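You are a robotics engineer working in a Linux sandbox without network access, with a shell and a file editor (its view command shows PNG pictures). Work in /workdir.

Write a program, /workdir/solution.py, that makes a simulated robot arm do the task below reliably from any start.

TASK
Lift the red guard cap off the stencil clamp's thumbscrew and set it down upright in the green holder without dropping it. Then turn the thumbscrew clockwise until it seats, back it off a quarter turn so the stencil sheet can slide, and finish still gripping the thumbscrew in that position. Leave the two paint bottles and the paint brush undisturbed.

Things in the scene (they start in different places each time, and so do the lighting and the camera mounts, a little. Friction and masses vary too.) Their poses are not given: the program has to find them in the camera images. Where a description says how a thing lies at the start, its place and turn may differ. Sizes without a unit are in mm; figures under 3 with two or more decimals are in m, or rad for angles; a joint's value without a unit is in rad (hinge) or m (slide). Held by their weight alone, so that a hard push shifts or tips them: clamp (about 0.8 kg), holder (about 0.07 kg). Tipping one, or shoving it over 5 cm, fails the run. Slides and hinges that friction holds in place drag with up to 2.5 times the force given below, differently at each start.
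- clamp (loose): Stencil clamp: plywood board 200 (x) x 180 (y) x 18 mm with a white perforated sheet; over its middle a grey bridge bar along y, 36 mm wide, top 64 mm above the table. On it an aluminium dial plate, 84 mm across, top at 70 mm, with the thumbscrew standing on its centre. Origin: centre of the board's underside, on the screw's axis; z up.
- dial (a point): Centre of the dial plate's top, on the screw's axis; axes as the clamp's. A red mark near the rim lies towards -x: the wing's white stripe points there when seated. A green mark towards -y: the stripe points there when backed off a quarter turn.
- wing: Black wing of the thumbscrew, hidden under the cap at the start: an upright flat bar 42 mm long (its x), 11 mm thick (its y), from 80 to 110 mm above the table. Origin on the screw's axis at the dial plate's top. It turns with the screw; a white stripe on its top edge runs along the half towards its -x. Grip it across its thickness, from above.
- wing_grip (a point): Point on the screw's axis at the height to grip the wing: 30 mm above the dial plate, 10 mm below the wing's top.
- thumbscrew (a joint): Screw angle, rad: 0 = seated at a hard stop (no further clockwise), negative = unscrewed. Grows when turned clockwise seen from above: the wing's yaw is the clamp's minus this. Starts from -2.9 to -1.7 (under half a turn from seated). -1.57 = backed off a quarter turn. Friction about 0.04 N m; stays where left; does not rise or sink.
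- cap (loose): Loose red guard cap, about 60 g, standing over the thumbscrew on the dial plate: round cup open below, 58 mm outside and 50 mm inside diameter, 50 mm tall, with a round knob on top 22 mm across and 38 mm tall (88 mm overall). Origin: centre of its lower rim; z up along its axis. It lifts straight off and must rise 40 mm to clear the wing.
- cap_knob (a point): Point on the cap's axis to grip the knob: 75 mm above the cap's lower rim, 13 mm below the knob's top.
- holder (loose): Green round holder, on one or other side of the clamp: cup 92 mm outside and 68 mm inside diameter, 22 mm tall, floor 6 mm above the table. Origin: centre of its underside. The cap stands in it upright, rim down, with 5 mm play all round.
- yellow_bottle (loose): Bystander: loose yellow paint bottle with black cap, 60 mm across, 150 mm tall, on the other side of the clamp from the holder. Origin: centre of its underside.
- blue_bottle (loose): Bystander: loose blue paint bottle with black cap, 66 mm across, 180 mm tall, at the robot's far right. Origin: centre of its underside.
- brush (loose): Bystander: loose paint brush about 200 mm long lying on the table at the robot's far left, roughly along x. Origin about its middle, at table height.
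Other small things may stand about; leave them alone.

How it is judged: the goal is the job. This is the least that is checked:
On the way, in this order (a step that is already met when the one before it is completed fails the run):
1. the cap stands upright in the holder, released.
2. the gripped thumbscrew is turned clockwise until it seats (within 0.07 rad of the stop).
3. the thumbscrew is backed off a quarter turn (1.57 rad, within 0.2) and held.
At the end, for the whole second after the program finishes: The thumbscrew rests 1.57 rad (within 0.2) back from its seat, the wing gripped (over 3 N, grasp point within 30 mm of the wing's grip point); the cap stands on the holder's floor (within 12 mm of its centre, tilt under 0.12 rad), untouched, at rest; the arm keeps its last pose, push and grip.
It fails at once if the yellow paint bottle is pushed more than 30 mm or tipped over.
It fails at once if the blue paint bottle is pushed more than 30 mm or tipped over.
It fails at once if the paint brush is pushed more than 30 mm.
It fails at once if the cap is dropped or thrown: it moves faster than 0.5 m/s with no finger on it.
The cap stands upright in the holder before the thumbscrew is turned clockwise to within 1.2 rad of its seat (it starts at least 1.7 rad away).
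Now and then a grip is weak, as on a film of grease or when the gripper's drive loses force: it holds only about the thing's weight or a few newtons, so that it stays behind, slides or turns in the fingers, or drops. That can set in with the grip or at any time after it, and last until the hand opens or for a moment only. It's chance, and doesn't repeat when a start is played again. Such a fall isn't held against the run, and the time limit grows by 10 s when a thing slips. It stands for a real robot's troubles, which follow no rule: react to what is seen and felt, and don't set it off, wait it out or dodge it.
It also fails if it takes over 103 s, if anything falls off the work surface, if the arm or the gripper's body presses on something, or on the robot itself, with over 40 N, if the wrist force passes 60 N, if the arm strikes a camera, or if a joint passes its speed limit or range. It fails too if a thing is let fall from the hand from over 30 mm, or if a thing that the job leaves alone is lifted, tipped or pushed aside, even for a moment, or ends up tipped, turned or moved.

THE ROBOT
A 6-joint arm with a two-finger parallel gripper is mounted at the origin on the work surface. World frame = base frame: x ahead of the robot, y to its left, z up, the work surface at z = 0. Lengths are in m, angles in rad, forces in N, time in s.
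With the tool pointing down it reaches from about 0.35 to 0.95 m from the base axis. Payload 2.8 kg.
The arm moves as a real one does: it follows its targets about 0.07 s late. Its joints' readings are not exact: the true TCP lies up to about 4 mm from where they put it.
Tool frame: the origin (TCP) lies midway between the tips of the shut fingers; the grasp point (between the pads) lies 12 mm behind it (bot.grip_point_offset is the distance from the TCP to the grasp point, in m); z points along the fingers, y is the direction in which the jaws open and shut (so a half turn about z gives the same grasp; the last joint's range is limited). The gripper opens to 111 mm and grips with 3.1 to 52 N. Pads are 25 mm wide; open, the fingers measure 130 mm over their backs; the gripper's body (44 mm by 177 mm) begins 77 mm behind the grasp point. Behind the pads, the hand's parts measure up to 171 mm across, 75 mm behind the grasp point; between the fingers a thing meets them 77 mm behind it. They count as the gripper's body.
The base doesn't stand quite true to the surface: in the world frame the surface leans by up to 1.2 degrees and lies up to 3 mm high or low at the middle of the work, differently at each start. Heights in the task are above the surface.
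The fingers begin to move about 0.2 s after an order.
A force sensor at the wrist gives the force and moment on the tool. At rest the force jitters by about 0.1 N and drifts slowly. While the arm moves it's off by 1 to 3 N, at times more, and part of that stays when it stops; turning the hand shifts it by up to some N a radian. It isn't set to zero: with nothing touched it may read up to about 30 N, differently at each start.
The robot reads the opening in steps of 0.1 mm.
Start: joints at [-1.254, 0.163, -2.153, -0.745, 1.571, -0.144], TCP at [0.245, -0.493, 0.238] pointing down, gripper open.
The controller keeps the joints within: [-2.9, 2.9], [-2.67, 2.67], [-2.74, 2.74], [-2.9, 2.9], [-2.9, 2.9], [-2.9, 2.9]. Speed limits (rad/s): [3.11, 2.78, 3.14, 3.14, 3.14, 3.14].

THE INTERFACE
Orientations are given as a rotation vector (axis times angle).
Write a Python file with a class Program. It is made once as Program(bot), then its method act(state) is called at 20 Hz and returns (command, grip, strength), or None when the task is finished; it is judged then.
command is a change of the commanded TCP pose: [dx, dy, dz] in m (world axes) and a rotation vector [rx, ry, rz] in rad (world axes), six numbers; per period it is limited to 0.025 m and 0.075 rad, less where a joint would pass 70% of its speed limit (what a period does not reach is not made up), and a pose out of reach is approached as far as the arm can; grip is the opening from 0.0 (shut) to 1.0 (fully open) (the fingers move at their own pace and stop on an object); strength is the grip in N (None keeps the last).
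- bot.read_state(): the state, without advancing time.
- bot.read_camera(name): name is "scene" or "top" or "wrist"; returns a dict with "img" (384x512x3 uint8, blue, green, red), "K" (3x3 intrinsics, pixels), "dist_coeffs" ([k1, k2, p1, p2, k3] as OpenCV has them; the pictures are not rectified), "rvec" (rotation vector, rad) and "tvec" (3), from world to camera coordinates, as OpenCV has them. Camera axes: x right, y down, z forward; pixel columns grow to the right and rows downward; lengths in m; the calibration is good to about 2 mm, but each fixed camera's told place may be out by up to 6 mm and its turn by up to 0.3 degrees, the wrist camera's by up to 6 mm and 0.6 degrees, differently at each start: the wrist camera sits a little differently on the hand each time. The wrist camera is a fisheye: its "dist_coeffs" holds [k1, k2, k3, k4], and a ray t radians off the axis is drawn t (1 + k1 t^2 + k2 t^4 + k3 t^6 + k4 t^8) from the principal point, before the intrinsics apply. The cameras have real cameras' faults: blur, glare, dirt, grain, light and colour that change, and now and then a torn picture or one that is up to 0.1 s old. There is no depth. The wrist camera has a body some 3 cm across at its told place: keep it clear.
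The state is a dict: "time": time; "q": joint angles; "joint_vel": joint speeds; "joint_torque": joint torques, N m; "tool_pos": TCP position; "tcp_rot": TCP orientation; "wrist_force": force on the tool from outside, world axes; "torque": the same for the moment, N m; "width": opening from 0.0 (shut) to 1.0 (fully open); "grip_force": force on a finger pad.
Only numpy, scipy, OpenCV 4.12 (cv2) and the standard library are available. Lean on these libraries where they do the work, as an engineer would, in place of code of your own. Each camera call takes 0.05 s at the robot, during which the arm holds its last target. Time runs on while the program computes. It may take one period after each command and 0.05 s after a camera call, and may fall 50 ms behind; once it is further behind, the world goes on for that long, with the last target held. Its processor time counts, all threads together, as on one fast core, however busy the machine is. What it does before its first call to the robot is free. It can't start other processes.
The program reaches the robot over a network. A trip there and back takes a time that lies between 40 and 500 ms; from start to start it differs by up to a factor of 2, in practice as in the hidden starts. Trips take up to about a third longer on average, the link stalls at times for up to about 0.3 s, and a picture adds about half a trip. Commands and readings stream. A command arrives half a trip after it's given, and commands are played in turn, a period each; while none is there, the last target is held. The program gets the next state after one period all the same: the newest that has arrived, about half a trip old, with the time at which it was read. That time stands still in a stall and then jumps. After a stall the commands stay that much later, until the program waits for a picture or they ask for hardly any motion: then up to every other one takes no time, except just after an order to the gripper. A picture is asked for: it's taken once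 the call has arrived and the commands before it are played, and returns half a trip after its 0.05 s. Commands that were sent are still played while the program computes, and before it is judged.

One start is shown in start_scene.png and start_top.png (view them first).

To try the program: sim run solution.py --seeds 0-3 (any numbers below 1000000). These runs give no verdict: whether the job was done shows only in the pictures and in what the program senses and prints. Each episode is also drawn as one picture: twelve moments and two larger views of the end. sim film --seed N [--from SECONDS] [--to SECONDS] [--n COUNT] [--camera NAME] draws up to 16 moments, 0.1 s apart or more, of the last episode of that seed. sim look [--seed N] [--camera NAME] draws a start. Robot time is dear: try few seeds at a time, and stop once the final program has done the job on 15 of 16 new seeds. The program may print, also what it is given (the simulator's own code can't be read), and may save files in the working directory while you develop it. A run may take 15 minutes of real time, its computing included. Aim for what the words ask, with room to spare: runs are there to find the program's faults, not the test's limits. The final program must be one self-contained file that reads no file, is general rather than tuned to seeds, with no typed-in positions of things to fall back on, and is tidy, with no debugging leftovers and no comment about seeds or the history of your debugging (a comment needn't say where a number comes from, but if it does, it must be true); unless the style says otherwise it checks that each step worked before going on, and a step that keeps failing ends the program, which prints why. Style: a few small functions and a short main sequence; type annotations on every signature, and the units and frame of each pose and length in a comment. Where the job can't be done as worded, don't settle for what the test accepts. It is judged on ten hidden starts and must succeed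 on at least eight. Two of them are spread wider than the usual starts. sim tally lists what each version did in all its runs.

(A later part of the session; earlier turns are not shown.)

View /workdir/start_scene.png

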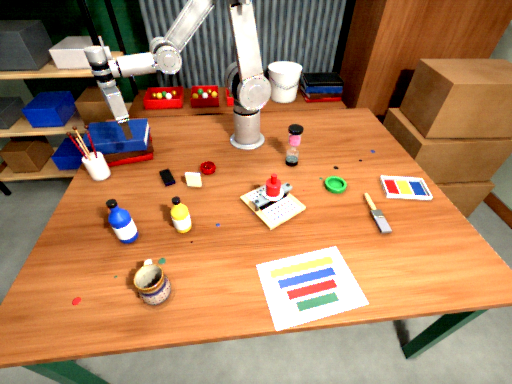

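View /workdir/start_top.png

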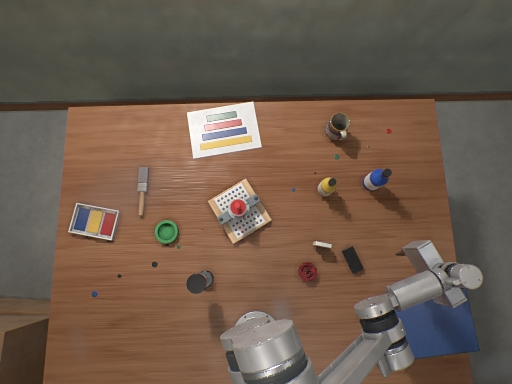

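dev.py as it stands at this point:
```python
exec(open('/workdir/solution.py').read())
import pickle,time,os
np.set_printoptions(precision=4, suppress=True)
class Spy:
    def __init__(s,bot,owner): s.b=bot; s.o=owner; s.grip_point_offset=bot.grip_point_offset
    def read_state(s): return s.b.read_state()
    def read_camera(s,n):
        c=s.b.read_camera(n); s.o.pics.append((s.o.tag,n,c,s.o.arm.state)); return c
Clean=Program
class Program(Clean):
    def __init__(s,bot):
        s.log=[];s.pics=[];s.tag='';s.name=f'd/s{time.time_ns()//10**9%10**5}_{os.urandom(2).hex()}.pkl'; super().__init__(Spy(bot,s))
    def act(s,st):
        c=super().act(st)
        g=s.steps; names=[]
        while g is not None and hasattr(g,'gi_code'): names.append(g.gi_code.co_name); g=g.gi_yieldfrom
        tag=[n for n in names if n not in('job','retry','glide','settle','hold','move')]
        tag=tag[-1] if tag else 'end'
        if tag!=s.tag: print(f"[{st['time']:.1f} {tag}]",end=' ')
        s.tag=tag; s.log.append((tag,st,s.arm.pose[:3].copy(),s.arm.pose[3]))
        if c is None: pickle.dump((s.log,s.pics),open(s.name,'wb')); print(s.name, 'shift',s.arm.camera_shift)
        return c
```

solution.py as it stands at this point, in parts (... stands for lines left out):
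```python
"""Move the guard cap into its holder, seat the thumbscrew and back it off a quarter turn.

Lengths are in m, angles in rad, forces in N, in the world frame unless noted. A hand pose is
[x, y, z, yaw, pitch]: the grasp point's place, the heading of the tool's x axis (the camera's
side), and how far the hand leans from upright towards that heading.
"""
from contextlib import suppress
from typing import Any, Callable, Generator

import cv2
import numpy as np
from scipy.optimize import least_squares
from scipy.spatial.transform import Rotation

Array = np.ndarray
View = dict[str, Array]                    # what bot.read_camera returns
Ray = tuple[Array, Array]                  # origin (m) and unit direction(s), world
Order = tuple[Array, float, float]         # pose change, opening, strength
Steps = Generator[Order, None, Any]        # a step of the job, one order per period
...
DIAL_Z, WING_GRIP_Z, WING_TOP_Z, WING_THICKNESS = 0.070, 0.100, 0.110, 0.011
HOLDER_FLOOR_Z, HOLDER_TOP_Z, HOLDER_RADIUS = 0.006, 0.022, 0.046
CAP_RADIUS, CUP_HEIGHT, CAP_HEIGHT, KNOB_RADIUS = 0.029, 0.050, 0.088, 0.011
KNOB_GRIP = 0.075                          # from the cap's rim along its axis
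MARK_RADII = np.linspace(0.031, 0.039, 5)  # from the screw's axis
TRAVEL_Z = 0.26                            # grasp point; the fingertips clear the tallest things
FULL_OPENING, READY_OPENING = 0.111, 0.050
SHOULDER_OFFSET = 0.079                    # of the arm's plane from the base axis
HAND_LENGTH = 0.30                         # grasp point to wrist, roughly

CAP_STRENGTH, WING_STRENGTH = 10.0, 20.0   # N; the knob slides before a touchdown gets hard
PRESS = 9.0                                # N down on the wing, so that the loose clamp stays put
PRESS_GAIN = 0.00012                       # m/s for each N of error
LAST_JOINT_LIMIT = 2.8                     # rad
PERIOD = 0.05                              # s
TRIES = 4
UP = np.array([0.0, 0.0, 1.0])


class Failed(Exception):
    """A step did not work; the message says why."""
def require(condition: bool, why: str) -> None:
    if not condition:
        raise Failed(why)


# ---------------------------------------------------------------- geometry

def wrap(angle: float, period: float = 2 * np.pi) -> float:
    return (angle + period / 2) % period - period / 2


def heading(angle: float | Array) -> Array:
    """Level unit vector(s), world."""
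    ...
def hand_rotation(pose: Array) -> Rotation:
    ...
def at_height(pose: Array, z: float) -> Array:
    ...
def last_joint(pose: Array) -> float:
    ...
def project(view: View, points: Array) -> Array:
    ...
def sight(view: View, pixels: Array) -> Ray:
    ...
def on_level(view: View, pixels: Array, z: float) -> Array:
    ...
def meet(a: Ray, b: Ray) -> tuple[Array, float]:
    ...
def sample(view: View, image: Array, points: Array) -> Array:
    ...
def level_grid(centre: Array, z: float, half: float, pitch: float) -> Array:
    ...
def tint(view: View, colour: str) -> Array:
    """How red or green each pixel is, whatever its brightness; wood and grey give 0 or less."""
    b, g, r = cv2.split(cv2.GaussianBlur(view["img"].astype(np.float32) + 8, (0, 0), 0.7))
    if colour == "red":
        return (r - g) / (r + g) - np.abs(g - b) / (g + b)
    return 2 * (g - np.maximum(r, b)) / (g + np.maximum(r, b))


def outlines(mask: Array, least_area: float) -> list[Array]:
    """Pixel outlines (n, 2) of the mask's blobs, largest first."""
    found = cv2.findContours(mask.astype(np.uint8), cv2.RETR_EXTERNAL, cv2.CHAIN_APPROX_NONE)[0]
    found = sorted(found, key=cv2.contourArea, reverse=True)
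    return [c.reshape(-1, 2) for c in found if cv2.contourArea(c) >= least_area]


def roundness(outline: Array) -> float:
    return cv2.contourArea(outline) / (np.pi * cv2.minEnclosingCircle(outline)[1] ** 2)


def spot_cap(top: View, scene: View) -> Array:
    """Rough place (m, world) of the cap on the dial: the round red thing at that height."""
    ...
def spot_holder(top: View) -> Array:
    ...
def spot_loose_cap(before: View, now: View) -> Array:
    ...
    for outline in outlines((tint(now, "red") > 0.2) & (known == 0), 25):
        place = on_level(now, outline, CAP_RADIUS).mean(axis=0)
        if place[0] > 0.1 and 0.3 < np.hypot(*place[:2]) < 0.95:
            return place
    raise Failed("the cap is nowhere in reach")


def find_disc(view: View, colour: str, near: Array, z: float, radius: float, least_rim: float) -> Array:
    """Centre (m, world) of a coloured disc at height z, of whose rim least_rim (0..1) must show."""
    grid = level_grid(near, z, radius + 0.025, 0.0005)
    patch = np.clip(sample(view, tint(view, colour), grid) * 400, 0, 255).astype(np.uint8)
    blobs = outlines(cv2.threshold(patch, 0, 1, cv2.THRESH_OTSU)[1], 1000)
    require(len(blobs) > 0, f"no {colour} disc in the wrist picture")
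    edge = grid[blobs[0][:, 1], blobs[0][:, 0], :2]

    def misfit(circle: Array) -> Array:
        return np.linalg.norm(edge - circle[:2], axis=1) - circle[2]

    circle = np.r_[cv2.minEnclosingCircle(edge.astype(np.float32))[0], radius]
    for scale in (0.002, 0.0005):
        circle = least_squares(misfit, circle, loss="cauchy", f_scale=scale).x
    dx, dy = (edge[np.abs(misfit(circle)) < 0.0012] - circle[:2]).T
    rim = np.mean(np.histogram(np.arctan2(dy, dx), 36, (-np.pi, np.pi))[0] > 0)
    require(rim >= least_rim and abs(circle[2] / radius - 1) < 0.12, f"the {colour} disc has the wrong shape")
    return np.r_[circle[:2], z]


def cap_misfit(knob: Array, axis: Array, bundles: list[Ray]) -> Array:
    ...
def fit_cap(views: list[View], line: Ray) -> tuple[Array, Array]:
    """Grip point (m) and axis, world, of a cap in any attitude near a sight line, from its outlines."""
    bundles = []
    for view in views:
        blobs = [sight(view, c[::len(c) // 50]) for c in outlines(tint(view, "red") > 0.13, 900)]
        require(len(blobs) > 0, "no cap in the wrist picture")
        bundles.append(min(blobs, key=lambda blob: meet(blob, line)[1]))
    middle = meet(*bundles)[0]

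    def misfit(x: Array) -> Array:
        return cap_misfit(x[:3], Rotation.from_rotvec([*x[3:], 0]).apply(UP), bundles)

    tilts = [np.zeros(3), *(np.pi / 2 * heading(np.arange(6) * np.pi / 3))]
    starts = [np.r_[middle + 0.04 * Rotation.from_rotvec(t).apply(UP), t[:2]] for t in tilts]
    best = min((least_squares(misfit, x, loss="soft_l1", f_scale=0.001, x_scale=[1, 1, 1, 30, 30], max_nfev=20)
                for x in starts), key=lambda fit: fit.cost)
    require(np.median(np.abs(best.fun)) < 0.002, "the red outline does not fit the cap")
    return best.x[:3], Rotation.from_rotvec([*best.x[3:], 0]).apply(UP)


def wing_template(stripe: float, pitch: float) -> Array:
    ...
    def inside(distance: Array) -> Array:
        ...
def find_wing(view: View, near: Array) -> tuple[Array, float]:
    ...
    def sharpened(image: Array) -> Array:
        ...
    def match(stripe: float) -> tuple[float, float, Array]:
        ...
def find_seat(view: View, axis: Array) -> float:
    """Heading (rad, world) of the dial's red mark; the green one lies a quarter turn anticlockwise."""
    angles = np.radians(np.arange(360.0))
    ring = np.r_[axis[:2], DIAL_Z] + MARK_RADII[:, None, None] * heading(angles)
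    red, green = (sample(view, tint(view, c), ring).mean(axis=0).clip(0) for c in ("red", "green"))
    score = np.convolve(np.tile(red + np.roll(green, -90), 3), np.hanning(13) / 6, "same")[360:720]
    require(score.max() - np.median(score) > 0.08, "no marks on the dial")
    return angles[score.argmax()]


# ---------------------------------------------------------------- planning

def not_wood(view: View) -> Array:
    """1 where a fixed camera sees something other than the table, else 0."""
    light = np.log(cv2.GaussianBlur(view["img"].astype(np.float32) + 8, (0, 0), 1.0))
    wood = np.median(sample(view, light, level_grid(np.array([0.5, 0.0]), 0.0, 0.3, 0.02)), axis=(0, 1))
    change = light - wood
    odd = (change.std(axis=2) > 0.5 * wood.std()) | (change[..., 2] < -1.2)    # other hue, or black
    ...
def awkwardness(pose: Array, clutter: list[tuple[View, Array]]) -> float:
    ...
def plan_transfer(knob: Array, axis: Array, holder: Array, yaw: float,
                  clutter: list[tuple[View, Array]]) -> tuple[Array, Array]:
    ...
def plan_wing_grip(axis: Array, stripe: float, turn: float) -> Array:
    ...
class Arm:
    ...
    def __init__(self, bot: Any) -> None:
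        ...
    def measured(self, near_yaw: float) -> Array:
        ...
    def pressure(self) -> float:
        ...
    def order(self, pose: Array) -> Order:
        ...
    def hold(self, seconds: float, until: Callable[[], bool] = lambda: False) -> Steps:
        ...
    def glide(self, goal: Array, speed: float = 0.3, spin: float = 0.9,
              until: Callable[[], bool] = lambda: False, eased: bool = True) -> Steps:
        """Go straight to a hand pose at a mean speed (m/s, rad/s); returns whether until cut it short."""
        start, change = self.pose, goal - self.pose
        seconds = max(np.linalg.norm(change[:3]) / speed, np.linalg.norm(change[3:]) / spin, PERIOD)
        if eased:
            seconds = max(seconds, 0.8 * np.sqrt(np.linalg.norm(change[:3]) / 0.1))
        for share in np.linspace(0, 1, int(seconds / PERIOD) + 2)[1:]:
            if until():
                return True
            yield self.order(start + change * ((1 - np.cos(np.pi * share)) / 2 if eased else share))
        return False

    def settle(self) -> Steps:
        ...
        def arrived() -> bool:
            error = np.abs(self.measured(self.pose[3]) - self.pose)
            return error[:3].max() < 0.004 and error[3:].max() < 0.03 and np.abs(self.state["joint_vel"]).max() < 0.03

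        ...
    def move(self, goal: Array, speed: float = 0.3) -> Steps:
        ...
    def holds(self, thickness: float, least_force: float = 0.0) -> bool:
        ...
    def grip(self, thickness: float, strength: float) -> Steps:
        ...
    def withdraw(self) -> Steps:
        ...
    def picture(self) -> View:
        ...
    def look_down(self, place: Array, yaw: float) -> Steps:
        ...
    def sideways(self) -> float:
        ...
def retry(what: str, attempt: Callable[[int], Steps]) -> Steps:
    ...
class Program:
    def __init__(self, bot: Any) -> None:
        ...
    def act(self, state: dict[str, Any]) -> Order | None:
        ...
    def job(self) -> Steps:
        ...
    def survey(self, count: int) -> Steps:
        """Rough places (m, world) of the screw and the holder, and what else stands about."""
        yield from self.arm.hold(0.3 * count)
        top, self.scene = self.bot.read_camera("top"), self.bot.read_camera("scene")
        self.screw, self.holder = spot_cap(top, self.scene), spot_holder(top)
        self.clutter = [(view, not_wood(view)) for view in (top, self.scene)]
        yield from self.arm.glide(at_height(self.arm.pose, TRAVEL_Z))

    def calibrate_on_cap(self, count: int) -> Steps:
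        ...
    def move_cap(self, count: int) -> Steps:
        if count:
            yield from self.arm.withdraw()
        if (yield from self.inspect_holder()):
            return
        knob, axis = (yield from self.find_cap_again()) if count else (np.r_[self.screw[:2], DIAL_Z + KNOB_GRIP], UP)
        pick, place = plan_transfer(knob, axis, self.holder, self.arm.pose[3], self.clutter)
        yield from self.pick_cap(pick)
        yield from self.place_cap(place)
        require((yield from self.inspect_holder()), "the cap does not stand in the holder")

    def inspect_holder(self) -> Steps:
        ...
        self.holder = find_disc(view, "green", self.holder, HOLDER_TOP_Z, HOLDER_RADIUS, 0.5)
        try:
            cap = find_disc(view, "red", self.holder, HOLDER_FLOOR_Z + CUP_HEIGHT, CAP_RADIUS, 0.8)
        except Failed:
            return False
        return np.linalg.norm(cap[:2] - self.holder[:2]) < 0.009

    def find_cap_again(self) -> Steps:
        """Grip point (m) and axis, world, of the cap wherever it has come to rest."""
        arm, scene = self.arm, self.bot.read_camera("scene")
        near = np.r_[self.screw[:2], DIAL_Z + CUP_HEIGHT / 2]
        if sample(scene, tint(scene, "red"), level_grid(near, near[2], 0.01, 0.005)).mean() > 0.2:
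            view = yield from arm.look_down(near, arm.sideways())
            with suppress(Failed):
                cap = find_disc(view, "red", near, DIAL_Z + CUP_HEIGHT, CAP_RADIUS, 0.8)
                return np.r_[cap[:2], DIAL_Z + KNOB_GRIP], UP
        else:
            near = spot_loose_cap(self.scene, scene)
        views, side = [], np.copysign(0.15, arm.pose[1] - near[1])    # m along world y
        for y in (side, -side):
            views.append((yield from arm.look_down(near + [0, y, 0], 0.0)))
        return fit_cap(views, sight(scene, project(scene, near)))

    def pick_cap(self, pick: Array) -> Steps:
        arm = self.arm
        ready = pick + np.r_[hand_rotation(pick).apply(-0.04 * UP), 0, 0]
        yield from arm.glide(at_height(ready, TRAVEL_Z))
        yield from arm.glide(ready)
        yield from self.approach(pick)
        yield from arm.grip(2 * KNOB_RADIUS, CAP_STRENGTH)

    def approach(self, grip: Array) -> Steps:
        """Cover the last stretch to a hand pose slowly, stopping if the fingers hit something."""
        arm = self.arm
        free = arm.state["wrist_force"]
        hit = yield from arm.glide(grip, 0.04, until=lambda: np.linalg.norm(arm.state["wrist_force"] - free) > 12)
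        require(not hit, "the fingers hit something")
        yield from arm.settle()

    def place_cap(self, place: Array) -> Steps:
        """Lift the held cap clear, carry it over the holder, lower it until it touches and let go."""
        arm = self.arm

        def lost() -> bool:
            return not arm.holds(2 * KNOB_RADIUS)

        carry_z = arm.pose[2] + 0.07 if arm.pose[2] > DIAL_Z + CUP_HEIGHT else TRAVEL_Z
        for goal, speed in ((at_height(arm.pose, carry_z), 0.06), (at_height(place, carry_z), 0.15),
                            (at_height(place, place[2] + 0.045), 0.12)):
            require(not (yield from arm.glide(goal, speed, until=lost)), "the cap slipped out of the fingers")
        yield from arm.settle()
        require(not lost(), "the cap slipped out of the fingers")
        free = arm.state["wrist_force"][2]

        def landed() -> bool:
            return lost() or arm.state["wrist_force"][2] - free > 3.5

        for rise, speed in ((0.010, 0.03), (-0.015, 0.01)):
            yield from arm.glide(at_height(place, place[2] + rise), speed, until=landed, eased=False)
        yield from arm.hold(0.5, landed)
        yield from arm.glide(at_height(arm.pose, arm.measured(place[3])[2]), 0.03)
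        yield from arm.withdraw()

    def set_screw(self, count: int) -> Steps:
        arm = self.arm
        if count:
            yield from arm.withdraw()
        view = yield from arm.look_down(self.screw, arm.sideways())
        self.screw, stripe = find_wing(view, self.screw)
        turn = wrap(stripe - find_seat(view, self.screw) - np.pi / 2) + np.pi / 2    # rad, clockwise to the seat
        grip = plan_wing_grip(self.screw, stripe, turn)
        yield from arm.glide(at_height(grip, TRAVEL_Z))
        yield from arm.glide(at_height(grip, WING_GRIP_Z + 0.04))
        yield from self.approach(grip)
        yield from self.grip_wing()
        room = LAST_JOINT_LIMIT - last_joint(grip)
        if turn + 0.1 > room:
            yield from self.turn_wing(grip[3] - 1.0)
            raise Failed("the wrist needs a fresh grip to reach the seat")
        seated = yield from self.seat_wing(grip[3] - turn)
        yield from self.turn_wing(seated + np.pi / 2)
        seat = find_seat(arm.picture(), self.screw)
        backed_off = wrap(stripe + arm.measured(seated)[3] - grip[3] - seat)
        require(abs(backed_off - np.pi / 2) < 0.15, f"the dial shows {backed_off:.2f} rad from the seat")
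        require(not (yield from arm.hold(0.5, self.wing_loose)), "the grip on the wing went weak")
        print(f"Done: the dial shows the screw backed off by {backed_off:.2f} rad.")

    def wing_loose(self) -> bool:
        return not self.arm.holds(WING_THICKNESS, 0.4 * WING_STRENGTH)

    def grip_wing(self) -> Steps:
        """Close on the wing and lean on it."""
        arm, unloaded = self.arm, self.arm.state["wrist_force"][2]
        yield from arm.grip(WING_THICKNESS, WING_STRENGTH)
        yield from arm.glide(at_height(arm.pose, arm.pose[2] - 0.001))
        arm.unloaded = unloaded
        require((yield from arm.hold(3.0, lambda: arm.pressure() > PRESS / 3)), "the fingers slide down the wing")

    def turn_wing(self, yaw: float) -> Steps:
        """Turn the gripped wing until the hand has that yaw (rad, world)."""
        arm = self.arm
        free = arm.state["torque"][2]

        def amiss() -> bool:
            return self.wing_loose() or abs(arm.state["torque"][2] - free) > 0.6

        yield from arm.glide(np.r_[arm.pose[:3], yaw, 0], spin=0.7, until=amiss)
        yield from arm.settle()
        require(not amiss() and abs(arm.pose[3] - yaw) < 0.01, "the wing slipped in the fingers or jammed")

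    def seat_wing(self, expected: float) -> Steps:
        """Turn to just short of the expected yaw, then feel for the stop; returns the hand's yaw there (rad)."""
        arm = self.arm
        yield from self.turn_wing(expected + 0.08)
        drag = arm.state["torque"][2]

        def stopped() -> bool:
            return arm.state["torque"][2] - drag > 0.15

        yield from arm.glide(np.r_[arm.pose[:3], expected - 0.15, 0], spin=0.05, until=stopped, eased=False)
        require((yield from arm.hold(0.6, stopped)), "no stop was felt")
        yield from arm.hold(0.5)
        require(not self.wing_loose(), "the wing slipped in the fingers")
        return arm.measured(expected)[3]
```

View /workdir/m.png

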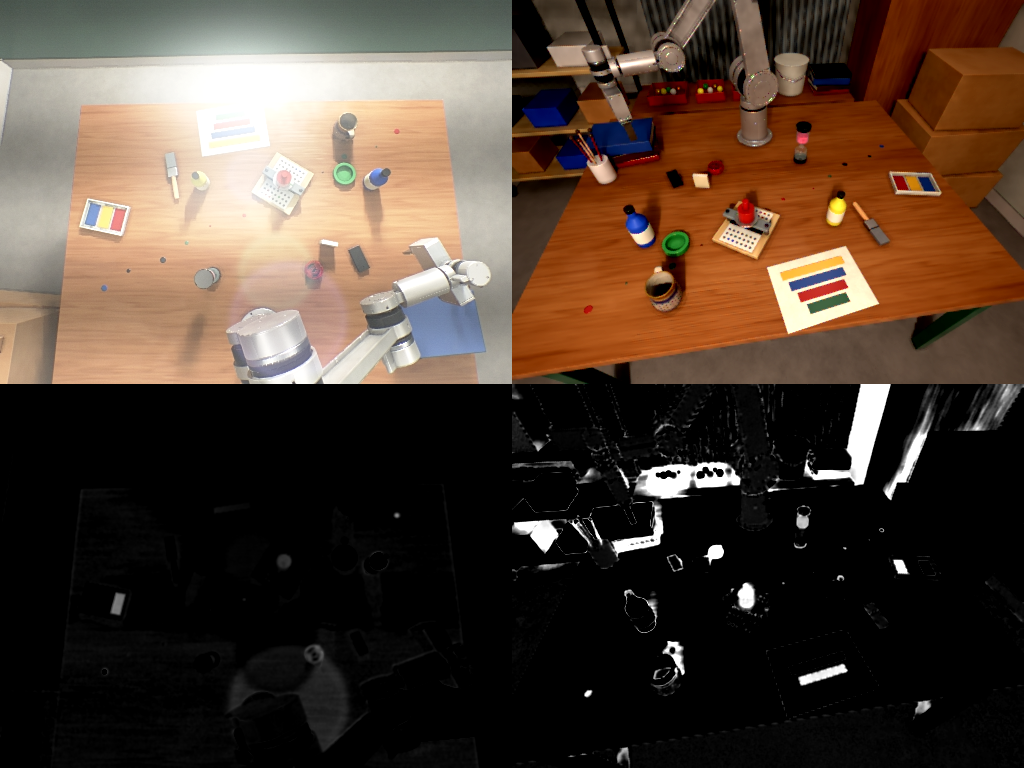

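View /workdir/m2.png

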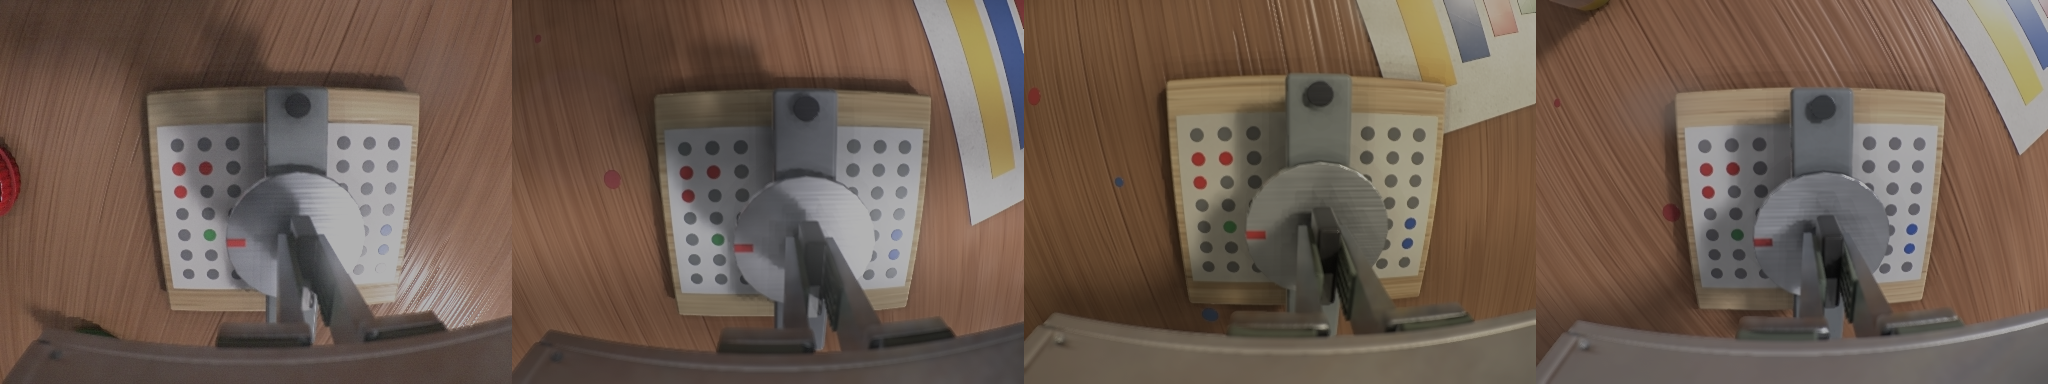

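```bash
cd /workdir; python3 - <<'E'
s=open('solution.py').read()
a=s.index('def roundness'); b=s.index('def find_disc')
s=s[:a]+'''def patchiness(view: View, image: Array, radius: float, table: Array) -> Array:
    """How well a bright patch of that radius (m) stands out in the image at each point of a table grid."""
    flat, size = sample(view, image, table).clip(-0.05), radius / TABLE_PITCH
    return (cv2.GaussianBlur(flat, (0, 0), 0.6 * size) - cv2.GaussianBlur(flat, (0, 0), 1.5 * size)).clip(0)


def spot(pictures: list[tuple[View, Array]], z: float, radius: float) -> Array:
    """Rough place (m, world) in reach at height z where all the tint pictures show a patch of that radius."""
    table = level_grid(np.array([0.55, 0.0]), z, 0.7, TABLE_PITCH)
    reach = np.hypot(table[..., 0], table[..., 1])
    score = np.prod([patchiness(view, image, radius, table) for view, image in pictures], axis=0)
    score *= (reach > 0.3) & (reach < 0.95) & (table[..., 0] > 0.15)
    require(score.max() ** (1 / len(pictures)) > 0.02, "the fixed cameras show nothing of that colour and size")
    return table.reshape(-1, 3)[score.argmax()]


'''+s[b:]
s=s.replace('''PERIOD = 0.05 ''','''TABLE_PITCH = 0.004                        # m between the points searched on the table
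PERIOD = 0.05 ''')
s=s.replace("astype(np.float32) + 8, (0, 0), 0.7)","astype(np.float32) + 20, (0, 0), 0.7)")
s=s.replace('''# ---------------------------------------------------------------- planning
''','''def square_up(view: View, axis: Array, rough: float) -> float:
    """The heading (rad, world) nearest rough along which the clamp's edges run; free of parallax."""
    grid = level_grid(axis, DIAL_Z, 0.085, 0.0005)
    patch = cv2.GaussianBlur(sample(view, view["img"].astype(np.float32), grid), (0, 0), 1.5)
    slope = cv2.Scharr(patch, -1, 1, 0) + 1j * cv2.Scharr(patch, -1, 0, 1)
    offset, camera = (grid - axis)[..., :2], (sight(view, np.zeros(2))[0] - axis)[:2]
    radius = np.linalg.norm(offset, axis=2)
    clear = (radius > 0.048) & (radius < 0.08) & (offset @ camera > 0)    # off the dial, away from the fingers
    edges = np.sum(np.abs(slope[clear]) ** 2 * np.exp(4j * np.angle(slope[clear])))
    return rough + wrap(np.angle(edges) / 4 - rough, np.pi / 2)


# ---------------------------------------------------------------- planning
''')
s=s.replace('''        self.screw, self.holder = spot_cap(top, self.scene), spot_holder(top)
        self.clutter = [(view, not_wood(view)) for view in (top, self.scene)]
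''','''        views = (top, self.scene)
        self.screw = spot([(view, tint(view, "red")) for view in views], DIAL_Z + 0.04, CAP_RADIUS)
        self.holder = spot([(view, tint(view, "green")) for view in views], HOLDER_TOP_Z / 2, HOLDER_RADIUS)
        self.clutter = [(view, not_wood(view)) for view in views]
''')
open('solution.py','w').write(s)
E
cat > t7.py <<'E'
import pickle,glob,time
from solution import *
np.set_printoptions(precision=3, suppress=True, linewidth=200)
def second(pics,z,r):
    table = level_grid(np.array([0.55, 0.0]), z, 0.7, TABLE_PITCH); reach = np.hypot(table[..., 0], table[..., 1])
    sc=np.prod([patchiness(v,i,r,table) for v,i in pics],axis=0)**.5*((reach > 0.3) & (reach < 0.95) & (table[..., 0] > 0.15))
    p=table.reshape(-1,3)[sc.argmax()]; far=np.linalg.norm(table-p,axis=2)>.08
    return p[:2],round(sc.max(),3),round((sc*far).max(),3)
for f in sorted(glob.glob('d/[rs]*.pkl')):
    log,pics=pickle.load(open(f,'rb')); V=[pics[0][2],pics[1][2]]
    t=time.process_time()
    print(f,*second([(v,tint(v,'red')) for v in V],.11,.029),*second([(v,tint(v,'green')) for v in V],.011,.046),round(time.process_time()-t,2),end=' ')
    if pics[-1][0]=='turn_wing':
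        v,st=pics[-1][2:]; ax=st['tool_pos']; yaw=st['q'][0]-st['q'][5]; r=find_seat(v,ax); print('final',round(wrap(yaw-r,np.pi)%np.pi,3),round(wrap(yaw-square_up(v,ax,r),np.pi)%np.pi,3),end=' ')
    F=np.array([[y,*st['wrist_force'],st['torque'][2]] for tag,st,p,y in log if p[2]>.25 and np.abs(st['joint_vel']).max()<.05])
    if len(F)>10: print('Fz range',np.percentile(F[:,3],[5,95]),'slope',np.polyfit(F[:,0],F[:,3],1)[0].round(2),end='')
    print()
E
python3 t7.py
```

```text
d/r1799220166.pkl [ 0.538 -0.056] 0.228 0.037 [ 0.582 -0.3  ] 0.346 0.038 0.21 Fz range [-0.166  0.504] slope -0.15
d/r1799220167.pkl [ 0.422 -0.108] 0.226 0.047 [0.406 0.18 ] 0.365 0.051 0.16 Fz range [-15.796 -15.116] slope -0.04
d/r1799220288.pkl [ 0.554 -0.064] 0.231 0.047 [0.538 0.2  ] 0.33 0.051 0.15 Fz range [-4.041 -3.615] slope -3.81
d/r1799220316.pkl [ 0.458 -0.028] 0.234 0.049 [ 0.494 -0.308] 0.35 0.051 0.15 Fz range [1.162 1.819] slope -2.09
d/s20880_53c2.pkl [ 0.422 -0.108] 0.226 0.047 [0.406 0.18 ] 0.365 0.051 0.17 final 1.478 1.529 Fz range [-15.684 -15.043] slope 0.01
d/s20880_6e33.pkl [ 0.538 -0.056] 0.228 0.037 [ 0.582 -0.3  ] 0.346 0.038 0.2 final 1.595 1.597 Fz range [-0.269  0.573] slope -0.07
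d/s20943_07ae.pkl [0.606 0.084] 0.168 0.051 [0.602 0.348] 0.262 0.048 0.18 Fz range [6.63  7.231] slope -0.03
d/s20943_6902.pkl [0.558 0.024] 0.255 0.053 [ 0.466 -0.212] 0.32 0.047 0.15 final 1.468 1.512 Fz range [10.493 11.112] slope 0.02
d/s20943_709d.pkl [ 0.578 -0.088] 0.143 0.045 [ 0.614 -0.348] 0.299 0.025 0.15 
d/s20943_80a0.pkl [ 0.486 -0.028] 0.213 0.05 [ 0.51  -0.352] 0.31 0.05 0.15 Fz range [-3.805 -3.068] slope -0.0
d/s20950_b5b3.pkl [ 0.498 -0.12 ] 0.207 0.033 [ 0.386 -0.364] 0.348 0.053 0.19 final 1.442 1.545 Fz range [-3.236 -2.768] slope -0.0
d/s20985_2f76.pkl [0.502 0.096] 0.245 0.035 [0.462 0.368] 0.348 0.056 0.21 
Traceback (most recent call last):
  File "/workdir/t7.py", line 14, in <module>
    v,st=pics[-1][2:]; ax=st['tool_pos']; yaw=st['q'][0]-st['q'][5]; r=find_seat(v,ax); print('final',round(wrap(yaw-r,np.pi)%np.pi,3),round(wrap(yaw-square_up(v,ax,r),np.pi)%np.pi,3),end=' ')
                                                                       ~~~~~~~~~^^^^^^
  File "/workdir/solution.py", line 247, in find_seat
    require(score.max() - np.median(score) > 0.08, "no marks on the dial")
    ~~~~~~~^^^^^^^^^^^^^^^^^^^^^^^^^^^^^^^^^^^^^^^^^^^^^^^^^^^^^^^^^^^^^^^
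  File "/workdir/solution.py", line 48, in require
    raise Failed(why)
solution.Failed: no marks on the dial
```

```bash
cd /workdir; cat > t8.py <<'E'
import pickle,glob,time
from solution import *
out=[]
for f in sorted(glob.glob('d/s*.pkl')):
    log,pics=pickle.load(open(f,'rb'))
    if pics[-1][0]=='turn_wing':
        v,st=pics[-1][2:]; ax=st['tool_pos']; yaw=st['q'][0]-st['q'][5]
        g=level_grid(np.zeros(2),0,.1,.0005); g=Rotation.from_euler('z',yaw).apply(g.reshape(-1,3)).reshape(g.shape)+[*ax[:2],.07]
        im=sample(v,v['img'],g)
        for r in (31,39,48,80): cv2.circle(im,(200,200),2*r,(0,255,255))
        out.append(im)
        angles = np.radians(np.arange(360.0)); ring = np.r_[ax[:2], DIAL_Z] + MARK_RADII[:, None, None] * heading(angles)
        print(f,[sample(v, tint(v, c), ring).mean(axis=0).max().round(2) for c in ("red", "green")])
while len(out)%4: out.append(out[0]*0)
cv2.imwrite('m.png',np.vstack([np.hstack(out[i:i+4]) for i in range(0,len(out),4)]))
E
python3 t8.py
```

View /workdir/m.png

```text
d/s20880_53c2.pkl [np.float32(0.21), np.float32(0.04)]
d/s20880_6e33.pkl [np.float32(0.27), np.float32(0.05)]
d/s20943_6902.pkl [np.float32(0.17), np.float32(0.06)]
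d/s20950_b5b3.pkl [np.float32(0.31), np.float32(0.01)]
d/s20985_2f76.pkl [np.float32(0.06), np.float32(0.02)]
d/s20995_def6.pkl [np.float32(0.23), np.float32(0.02)]
d/s20998_82d3.pkl [np.float32(0.31), np.float32(0.02)]
```

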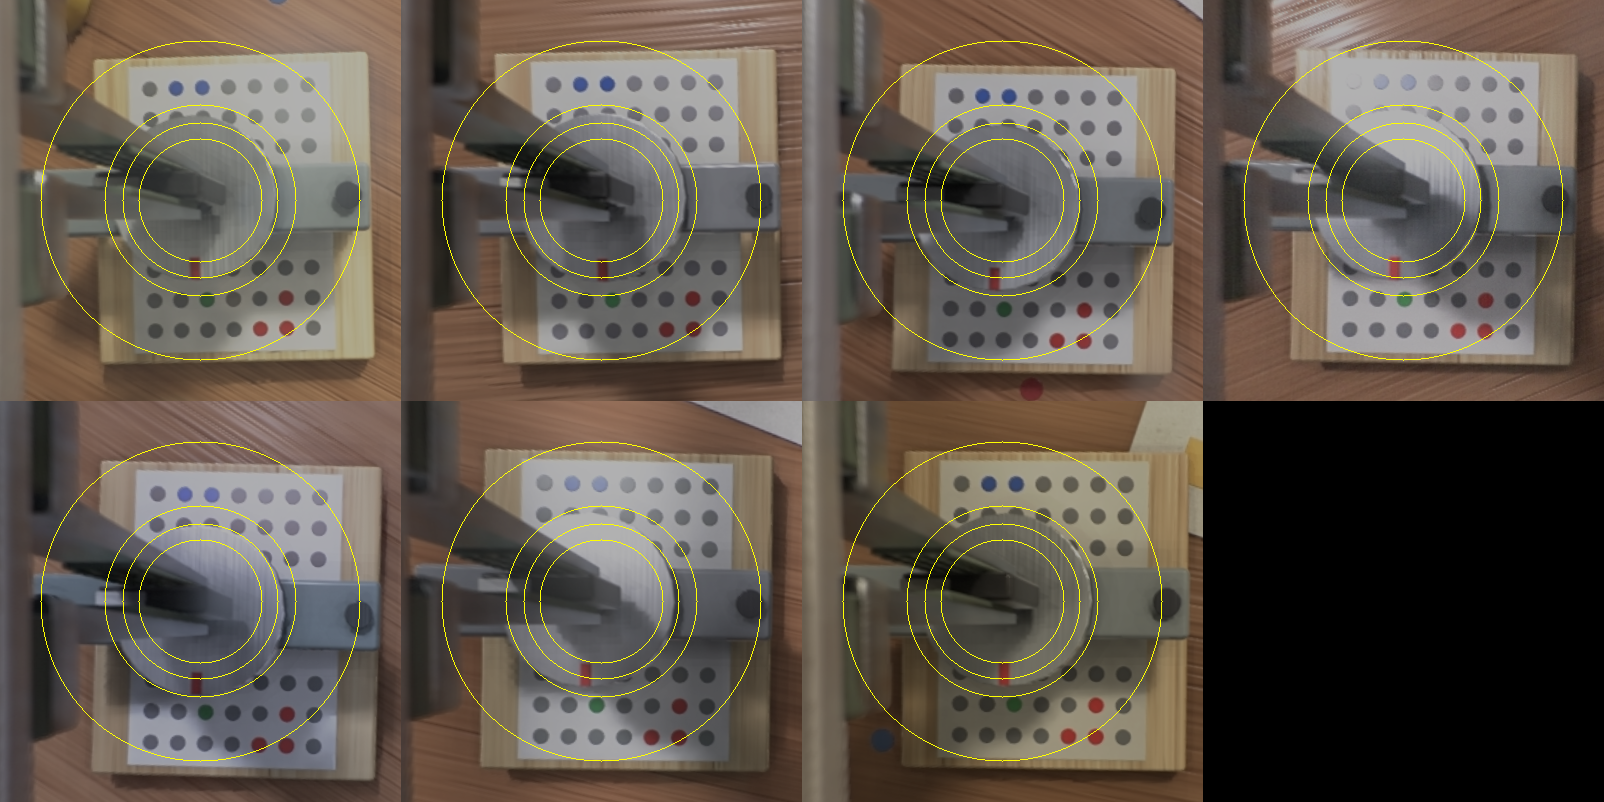

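```bash
cd /workdir; python3 - <<'E'
s=open('solution.py').read()
a=s.index('    red, green = (sample(view'); b=s.index('# ---------------------------------------------------------------- planning')
s=s[:a]+'''    _, g, r = sample(view, view["img"], ring).mean(axis=0).T + 8
    redness = (r - g) / (r + g)
    score = gaussian_filter1d(redness - np.roll(redness, -90), 3, mode="wrap")
    require(score.max() > 0.04, "no marks on the dial")
    return angles[score.argmax()]


def square_up(view: View, axis: Array, rough: float) -> float:
    """The heading (rad, world) nearest rough along which the clamp's edges run; free of parallax."""
    grid = level_grid(axis, DIAL_Z, 0.09, 0.0005)
    patch = cv2.GaussianBlur(sample(view, view["img"].astype(np.float32), grid), (0, 0), 2.0)
    slope = cv2.Scharr(patch, -1, 1, 0) + 1j * cv2.Scharr(patch, -1, 0, 1)
    offset, camera = (grid - axis)[..., :2], (sight(view, np.zeros(2))[0] - axis)[:2]
    radius = np.linalg.norm(offset, axis=2)
    edges = slope[(radius > 0.048) & (radius < 0.085) & (offset @ camera > 0)]    # clear of dial and fingers
    votes, turns = np.histogram(wrap(np.angle(edges) - rough, np.pi / 2), 314, (-np.pi / 4, np.pi / 4),
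                                weights=np.abs(edges))
    return rough + turns[gaussian_filter1d(votes, 6, mode="wrap").argmax()]


'''+s[b:]
s=s.replace("from scipy.optimize","from scipy.ndimage import gaussian_filter1d\nfrom scipy.optimize")
s=s.replace("def wrap(angle: float, period: float = 2 * np.pi) -> float:","def wrap(angle: float | Array, period: float = 2 * np.pi) -> float | Array:")
open('solution.py','w').write(s)
E
python3 t7.py | cut -c1-20,60-
```

```text
d/r1799220166.pkl [  ] 0.346 0.038 0.18 Fz range [-0.166  0.504] slope -0.15
d/r1799220167.pkl [  0.365 0.051 0.18 Fz range [-15.796 -15.116] slope -0.04
d/r1799220288.pkl [  0.33 0.051 0.17 Fz range [-4.041 -3.615] slope -3.81
d/r1799220316.pkl [ 8] 0.35 0.051 0.16 Fz range [1.162 1.819] slope -2.09
d/s20880_53c2.pkl [  0.365 0.051 0.16 final 1.496 1.596 Fz range [-15.684 -15.043] slope 0.01
d/s20880_6e33.pkl [  ] 0.346 0.038 0.14 final 1.595 1.6 Fz range [-0.269  0.573] slope -0.07
d/s20943_07ae.pkl [0.262 0.048 0.15 Fz range [6.63  7.231] slope -0.03
d/s20943_6902.pkl [0 0.32 0.047 0.13 final 1.468 1.538 Fz range [10.493 11.112] slope 0.02
d/s20943_709d.pkl [ 8] 0.299 0.025 0.15 
d/s20943_80a0.pkl [ ] 0.31 0.05 0.17 Fz range [-3.805 -3.068] slope -0.0
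d/s20950_b5b3.pkl [ 4] 0.348 0.053 0.17 final 1.442 1.547 Fz range [-3.236 -2.768] slope -0.0
d/s20985_2f76.pkl [0.348 0.056 0.18 final 1.531 1.531 Fz range [4.802 5.626] slope 0.12
d/s20995_def6.pkl [013 0.037 0.14 final 1.361 1.556 Fz range [6.393 7.058] slope 0.05
d/s20998_82d3.pkl [  0.348 0.043 0.15 final 1.597 1.552 Fz range [-4.873 -4.355] slope 0.06
d/s220775150.pkl [ 00.365 0.051 0.15 Fz range [-15.756 -15.043] slope 0.04
```

```bash
cd /workdir; python3 - <<'E'
s=open('solution.py').read()
a=s.index('    def find_cap_again'); b=s.index('    def pick_cap')
s=s[:a]+'''    def find_cap_again(self) -> Steps:
        """Grip point (m) and axis, world, of the cap: still on the dial, or wherever it has come to rest."""
        arm = self.arm
        view = yield from arm.look_down(self.screw, arm.sideways())
        with suppress(Failed):
            cap = find_disc(view, "red", self.screw, DIAL_Z + CUP_HEIGHT, CAP_RADIUS, 0.8)
            return np.r_[cap[:2], DIAL_Z + KNOB_GRIP], UP
        scene = self.bot.read_camera("scene")
        near = spot([(scene, tint(scene, "red") - other_red(self.scene, self.screw))], CAP_RADIUS, CAP_RADIUS)
        views, side = [], np.copysign(0.15, arm.pose[1] - near[1])
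        for y in (side, -side):    # m, world; slanted looks from both sides
            views.append((yield from arm.look_down(near + [0.07, y, 0], 0.0)))
        return fit_cap(views, sight(scene, project(scene, near)))

'''+s[b:]
s=s.replace('''def find_disc''','''def other_red(view: View, screw: Array) -> Array:
    """Red tint of a picture of the start, widened, without the cap standing on the screw (m, world)."""
    red = cv2.dilate(tint(view, "red").clip(0), np.ones((5, 5), np.uint8))
    return cv2.circle(red, project(view, screw).astype(int).tolist(), 25, 0, cv2.FILLED)


def find_disc''')
s=s.replace('''        blobs = [sight(view, c[::len(c) // 50]) for c in outlines(tint(view, "red") > 0.13, 900)]
''','''        red = tint(view, "red")
        blobs = [sight(view, c[::len(c) // 50]) for c in outlines(red > 0.4 * np.percentile(red, 99.5), 900)]
''')
a=s.index('    def place_cap'); b=s.index('    def set_screw')
s=s[:a]+'''    def cap_gone(self) -> bool:
        return not self.arm.holds(2 * KNOB_RADIUS)

    def cap_loose(self) -> bool:
        return not self.arm.holds(2 * KNOB_RADIUS, CAP_STRENGTH / 2)

    def lift_cap(self) -> Steps:
        """Lift the held cap straight up; if the grip weakens, put it back."""
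        arm, pick = self.arm, self.arm.pose
        on_dial = pick[2] > DIAL_Z + CUP_HEIGHT
        goal, speed = (at_height(pick, pick[2] + 0.07), 0.06) if on_dial else (at_height(pick, TRAVEL_Z), 0.15)
        weakened = yield from arm.glide(goal, speed, until=self.cap_loose)
        yield from arm.settle()
        if weakened or self.cap_loose():
            yield from self.set_cap_down(pick)
            raise Failed("the grip on the cap went weak")

    def carry_cap(self, place: Array) -> Steps:
        yield from self.arm.glide(at_height(place, self.arm.pose[2]), 0.15, until=self.cap_gone)
        require(not self.cap_gone(), "the cap slipped out of the fingers")

    def set_cap_down(self, place: Array) -> Steps:
        """Lower the cap towards a hand pose until it is felt to land, allowing for its having slid."""
        arm = self.arm
        yield from arm.glide(at_height(place, min(arm.pose[2], place[2] + 0.045)), 0.12, until=self.cap_gone)
        yield from arm.settle()
        require(not self.cap_gone(), "the cap slipped out of the fingers")
        free = arm.state["wrist_force"][2]

        def landed() -> bool:
            return self.cap_gone() or arm.state["wrist_force"][2] - free > 3.5

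        for rise, speed in ((0.010, 0.03), (-0.015, 0.01)):    # m above the expected landing, m/s
            goal = at_height(place, min(arm.pose[2], place[2] + rise))
            yield from arm.glide(goal, speed, until=landed, eased=False)
        yield from arm.hold(0.5, landed)
        yield from arm.glide(at_height(place, arm.measured(place[3])[2]), 0.03)

'''+s[b:]
s=s.replace('''        yield from self.place_cap(place)
''','''        yield from self.lift_cap()
        yield from self.carry_cap(place)
        yield from self.set_cap_down(place)
        yield from self.arm.withdraw()
''')
a=s.index('        seated = yield from self.seat_wing'); 
s=s[:a]+'''        seated = yield from self.seat_wing(grip[3] - turn)
        yield from self.turn_wing(seated + np.pi / 2)
        view = arm.picture()
        seat = square_up(view, self.screw, find_seat(view, self.screw))
        backed_off = wrap(stripe + arm.measured(seated)[3] - grip[3] - seat)
        require(abs(backed_off - np.pi / 2) < 0.15, f"the dial shows {backed_off:.2f} rad from the seat")
        require(not (yield from arm.hold(0.3, self.wing_loose)), "the grip on the wing went weak")
        print(f"Done: the dial shows the screw backed off by {backed_off:.2f} rad.")

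    def wing_loose(self) -> bool:
        return not self.arm.holds(WING_THICKNESS, WING_STRENGTH / 2)

    def grip_wing(self) -> Steps:
        """Close on the wing and lean on it."""
        arm, unloaded = self.arm, self.arm.state["wrist_force"][2]
        yield from arm.grip(WING_THICKNESS, WING_STRENGTH)
        yield from arm.glide(at_height(arm.pose, arm.pose[2] - 0.001))
        arm.unloaded = unloaded
        yield from arm.hold(0.8)
        require((yield from arm.hold(4.0, lambda: arm.pressure() > PRESS / 2)), "the fingers slide down the wing")

    def turn_wing(self, yaw: float) -> Steps:
        """Turn the gripped wing until the hand has that yaw (rad, world)."""
        arm = self.arm
        weakened = yield from arm.glide(np.r_[arm.pose[:3], yaw, 0], spin=0.7, until=self.wing_loose)
        yield from arm.settle()
        require(not weakened and not self.wing_loose(), "the grip on the wing went weak")

    def seat_wing(self, expected: float) -> Steps:
        """Turn to just short of the expected yaw, then feel for the stop; returns the hand's yaw there (rad)."""
        arm = self.arm
        if arm.pose[3] < expected + 0.2:    # the screw's drag must already be felt when the search begins
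            yield from self.turn_wing(expected + 0.25)
        yield from self.turn_wing(expected + 0.08)
        recent = deque([arm.state["torque"][2]], maxlen=25)    # N m; the sensor's zero drifts as the hand turns

        def stopped() -> bool:
            recent.append(arm.state["torque"][2])
            return recent[-1] - np.median(recent) > SEAT_TORQUE

        felt = yield from arm.glide(np.r_[arm.pose[:3], expected - 0.15, 0], spin=0.05, until=stopped, eased=False)
        drag = np.median(recent)
        yield from arm.hold(0.5)
        require(not self.wing_loose(), "the grip on the wing went weak")
        require(felt and arm.state["torque"][2] - drag > SEAT_TORQUE / 2, "no stop was felt")
        return arm.measured(expected)[3]
'''
s=s.replace("from contextlib","from collections import deque\nfrom contextlib")
s=s.replace("= 10.0, 20.0 ","= 10.0, 16.0 ")
s=s.replace("LAST_JOINT_LIMIT = 2.8 ","SEAT_TORQUE = 0.13                         # N m above the screw's drag\nLAST_JOINT_LIMIT = 2.8 ")
s=s.replace('''        seconds = max(np.linalg.norm(change[:3]) / speed, np.linalg.norm(change[3:]) / spin, PERIOD)
''','''        turn = max(np.linalg.norm(change[3:]), abs(last_joint(goal) - last_joint(start)))
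        seconds = max(np.linalg.norm(change[:3]) / speed, turn / spin, PERIOD)
''')
s=s.replace('''            return error[:3].max() < 0.004 and error[3:].max() < 0.03 and np.abs(self.state["joint_vel"]).max() < 0.03
''','''            slack = 0.004 if self.unloaded is None else 0.01
            return error[:3].max() < slack and error[3:].max() < 0.03 and np.abs(self.state["joint_vel"]).max() < 0.03
''')
s=s.replace('''        turn = wrap(stripe - find_seat(view, self.screw) - np.pi / 2) + np.pi / 2    # rad, clockwise to the seat
''','''        turn = wrap(stripe - find_seat(view, self.screw) - np.pi / 2) + np.pi / 2    # rad, clockwise to the seat
''')
s=s.replace("if turn + 0.1 > room:","if turn + 0.08 > room:")
open('solution.py','w').write(s)
E
sim run dev.py --seeds 11-13
```

```text
seed 11: ran (46.35 s, 0.28 s of it while the program computed)
  peaks (forces smoothed over 0.04 s; joint_speed as a share of its limit): {'wrist_N': 19.09, 'joint_speed': 0.44}
  printed:
    [0.0 survey] [1.2 look_down] [10.7 pick_cap] [13.8 approach] [15.3 grip] [16.1 lift_cap] [17.7 carry_cap] [19.4 set_cap_down] [23.3 withdraw] [25.4 look_down] [29.7 set_screw] [31.8 approach] [33.2 grip] [34.1 grip_wing] [34.9 turn_wing] [38.8 seat_wing] [41.5 turn_wing] [44.1 set_screw] Done: the dial shows the screw backed off by 1.53 rad.
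    [44.7 end] d/s21223_a546.pkl shift [0.0039 0.0045 0.0014]
seed 12: ran (56.73 s, 0.26 s of it while the program computed)
  peaks (forces smoothed over 0.04 s; joint_speed as a share of its limit): {'wrist_N': 37.52, 'joint_speed': 0.46}
  printed:
    [0.0 survey] [1.4 look_down] [11.8 pick_cap] [15.9 approach] [17.4 grip] [18.2 lift_cap] [19.9 carry_cap] [22.0 set_cap_down] [27.0 withdraw] [29.1 look_down] [34.4 set_screw] [40.5 approach] [42.1 grip] [43.1 grip_wing] [44.1 turn_wing] [48.6 seat_wing] [51.3 turn_wing] [54.1 set_screw] Done: the dial shows the screw backed off by 1.56 rad.
    [55.0 end] d/s21223_895a.pkl shift [-0.0002 -0.0019 -0.0006]
seed 13: ran (50.75 s, 0.24 s of it while the program computed)
  peaks (forces smoothed over 0.04 s; joint_speed as a share of its limit): {'wrist_N': 18.91, 'joint_speed': 0.45}
  printed:
    [0.0 survey] [1.1 look_down] [11.3 pick_cap] [15.2 approach] [16.7 grip] [17.4 lift_cap] [19.0 carry_cap] [20.8 set_cap_down] [25.0 withdraw] [27.3 look_down] [31.3 set_screw] [36.6 approach] [38.1 grip] [39.0 grip_wing] [39.8 turn_wing] [43.1 seat_wing] [45.8 turn_wing] [48.5 set_screw] Done: the dial shows the screw backed off by 1.55 rad.
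    [49.2 end] d/s21223_bb5c.pkl shift [ 0.0047 -0.001  -0.0003]
seed 11 drawn, picture: /workdir/pics/film_20_11.png
seed 12 drawn, picture: /workdir/pics/film_20_12.png
seed 13 drawn, picture: /workdir/pics/film_20_13.png
3 run
```

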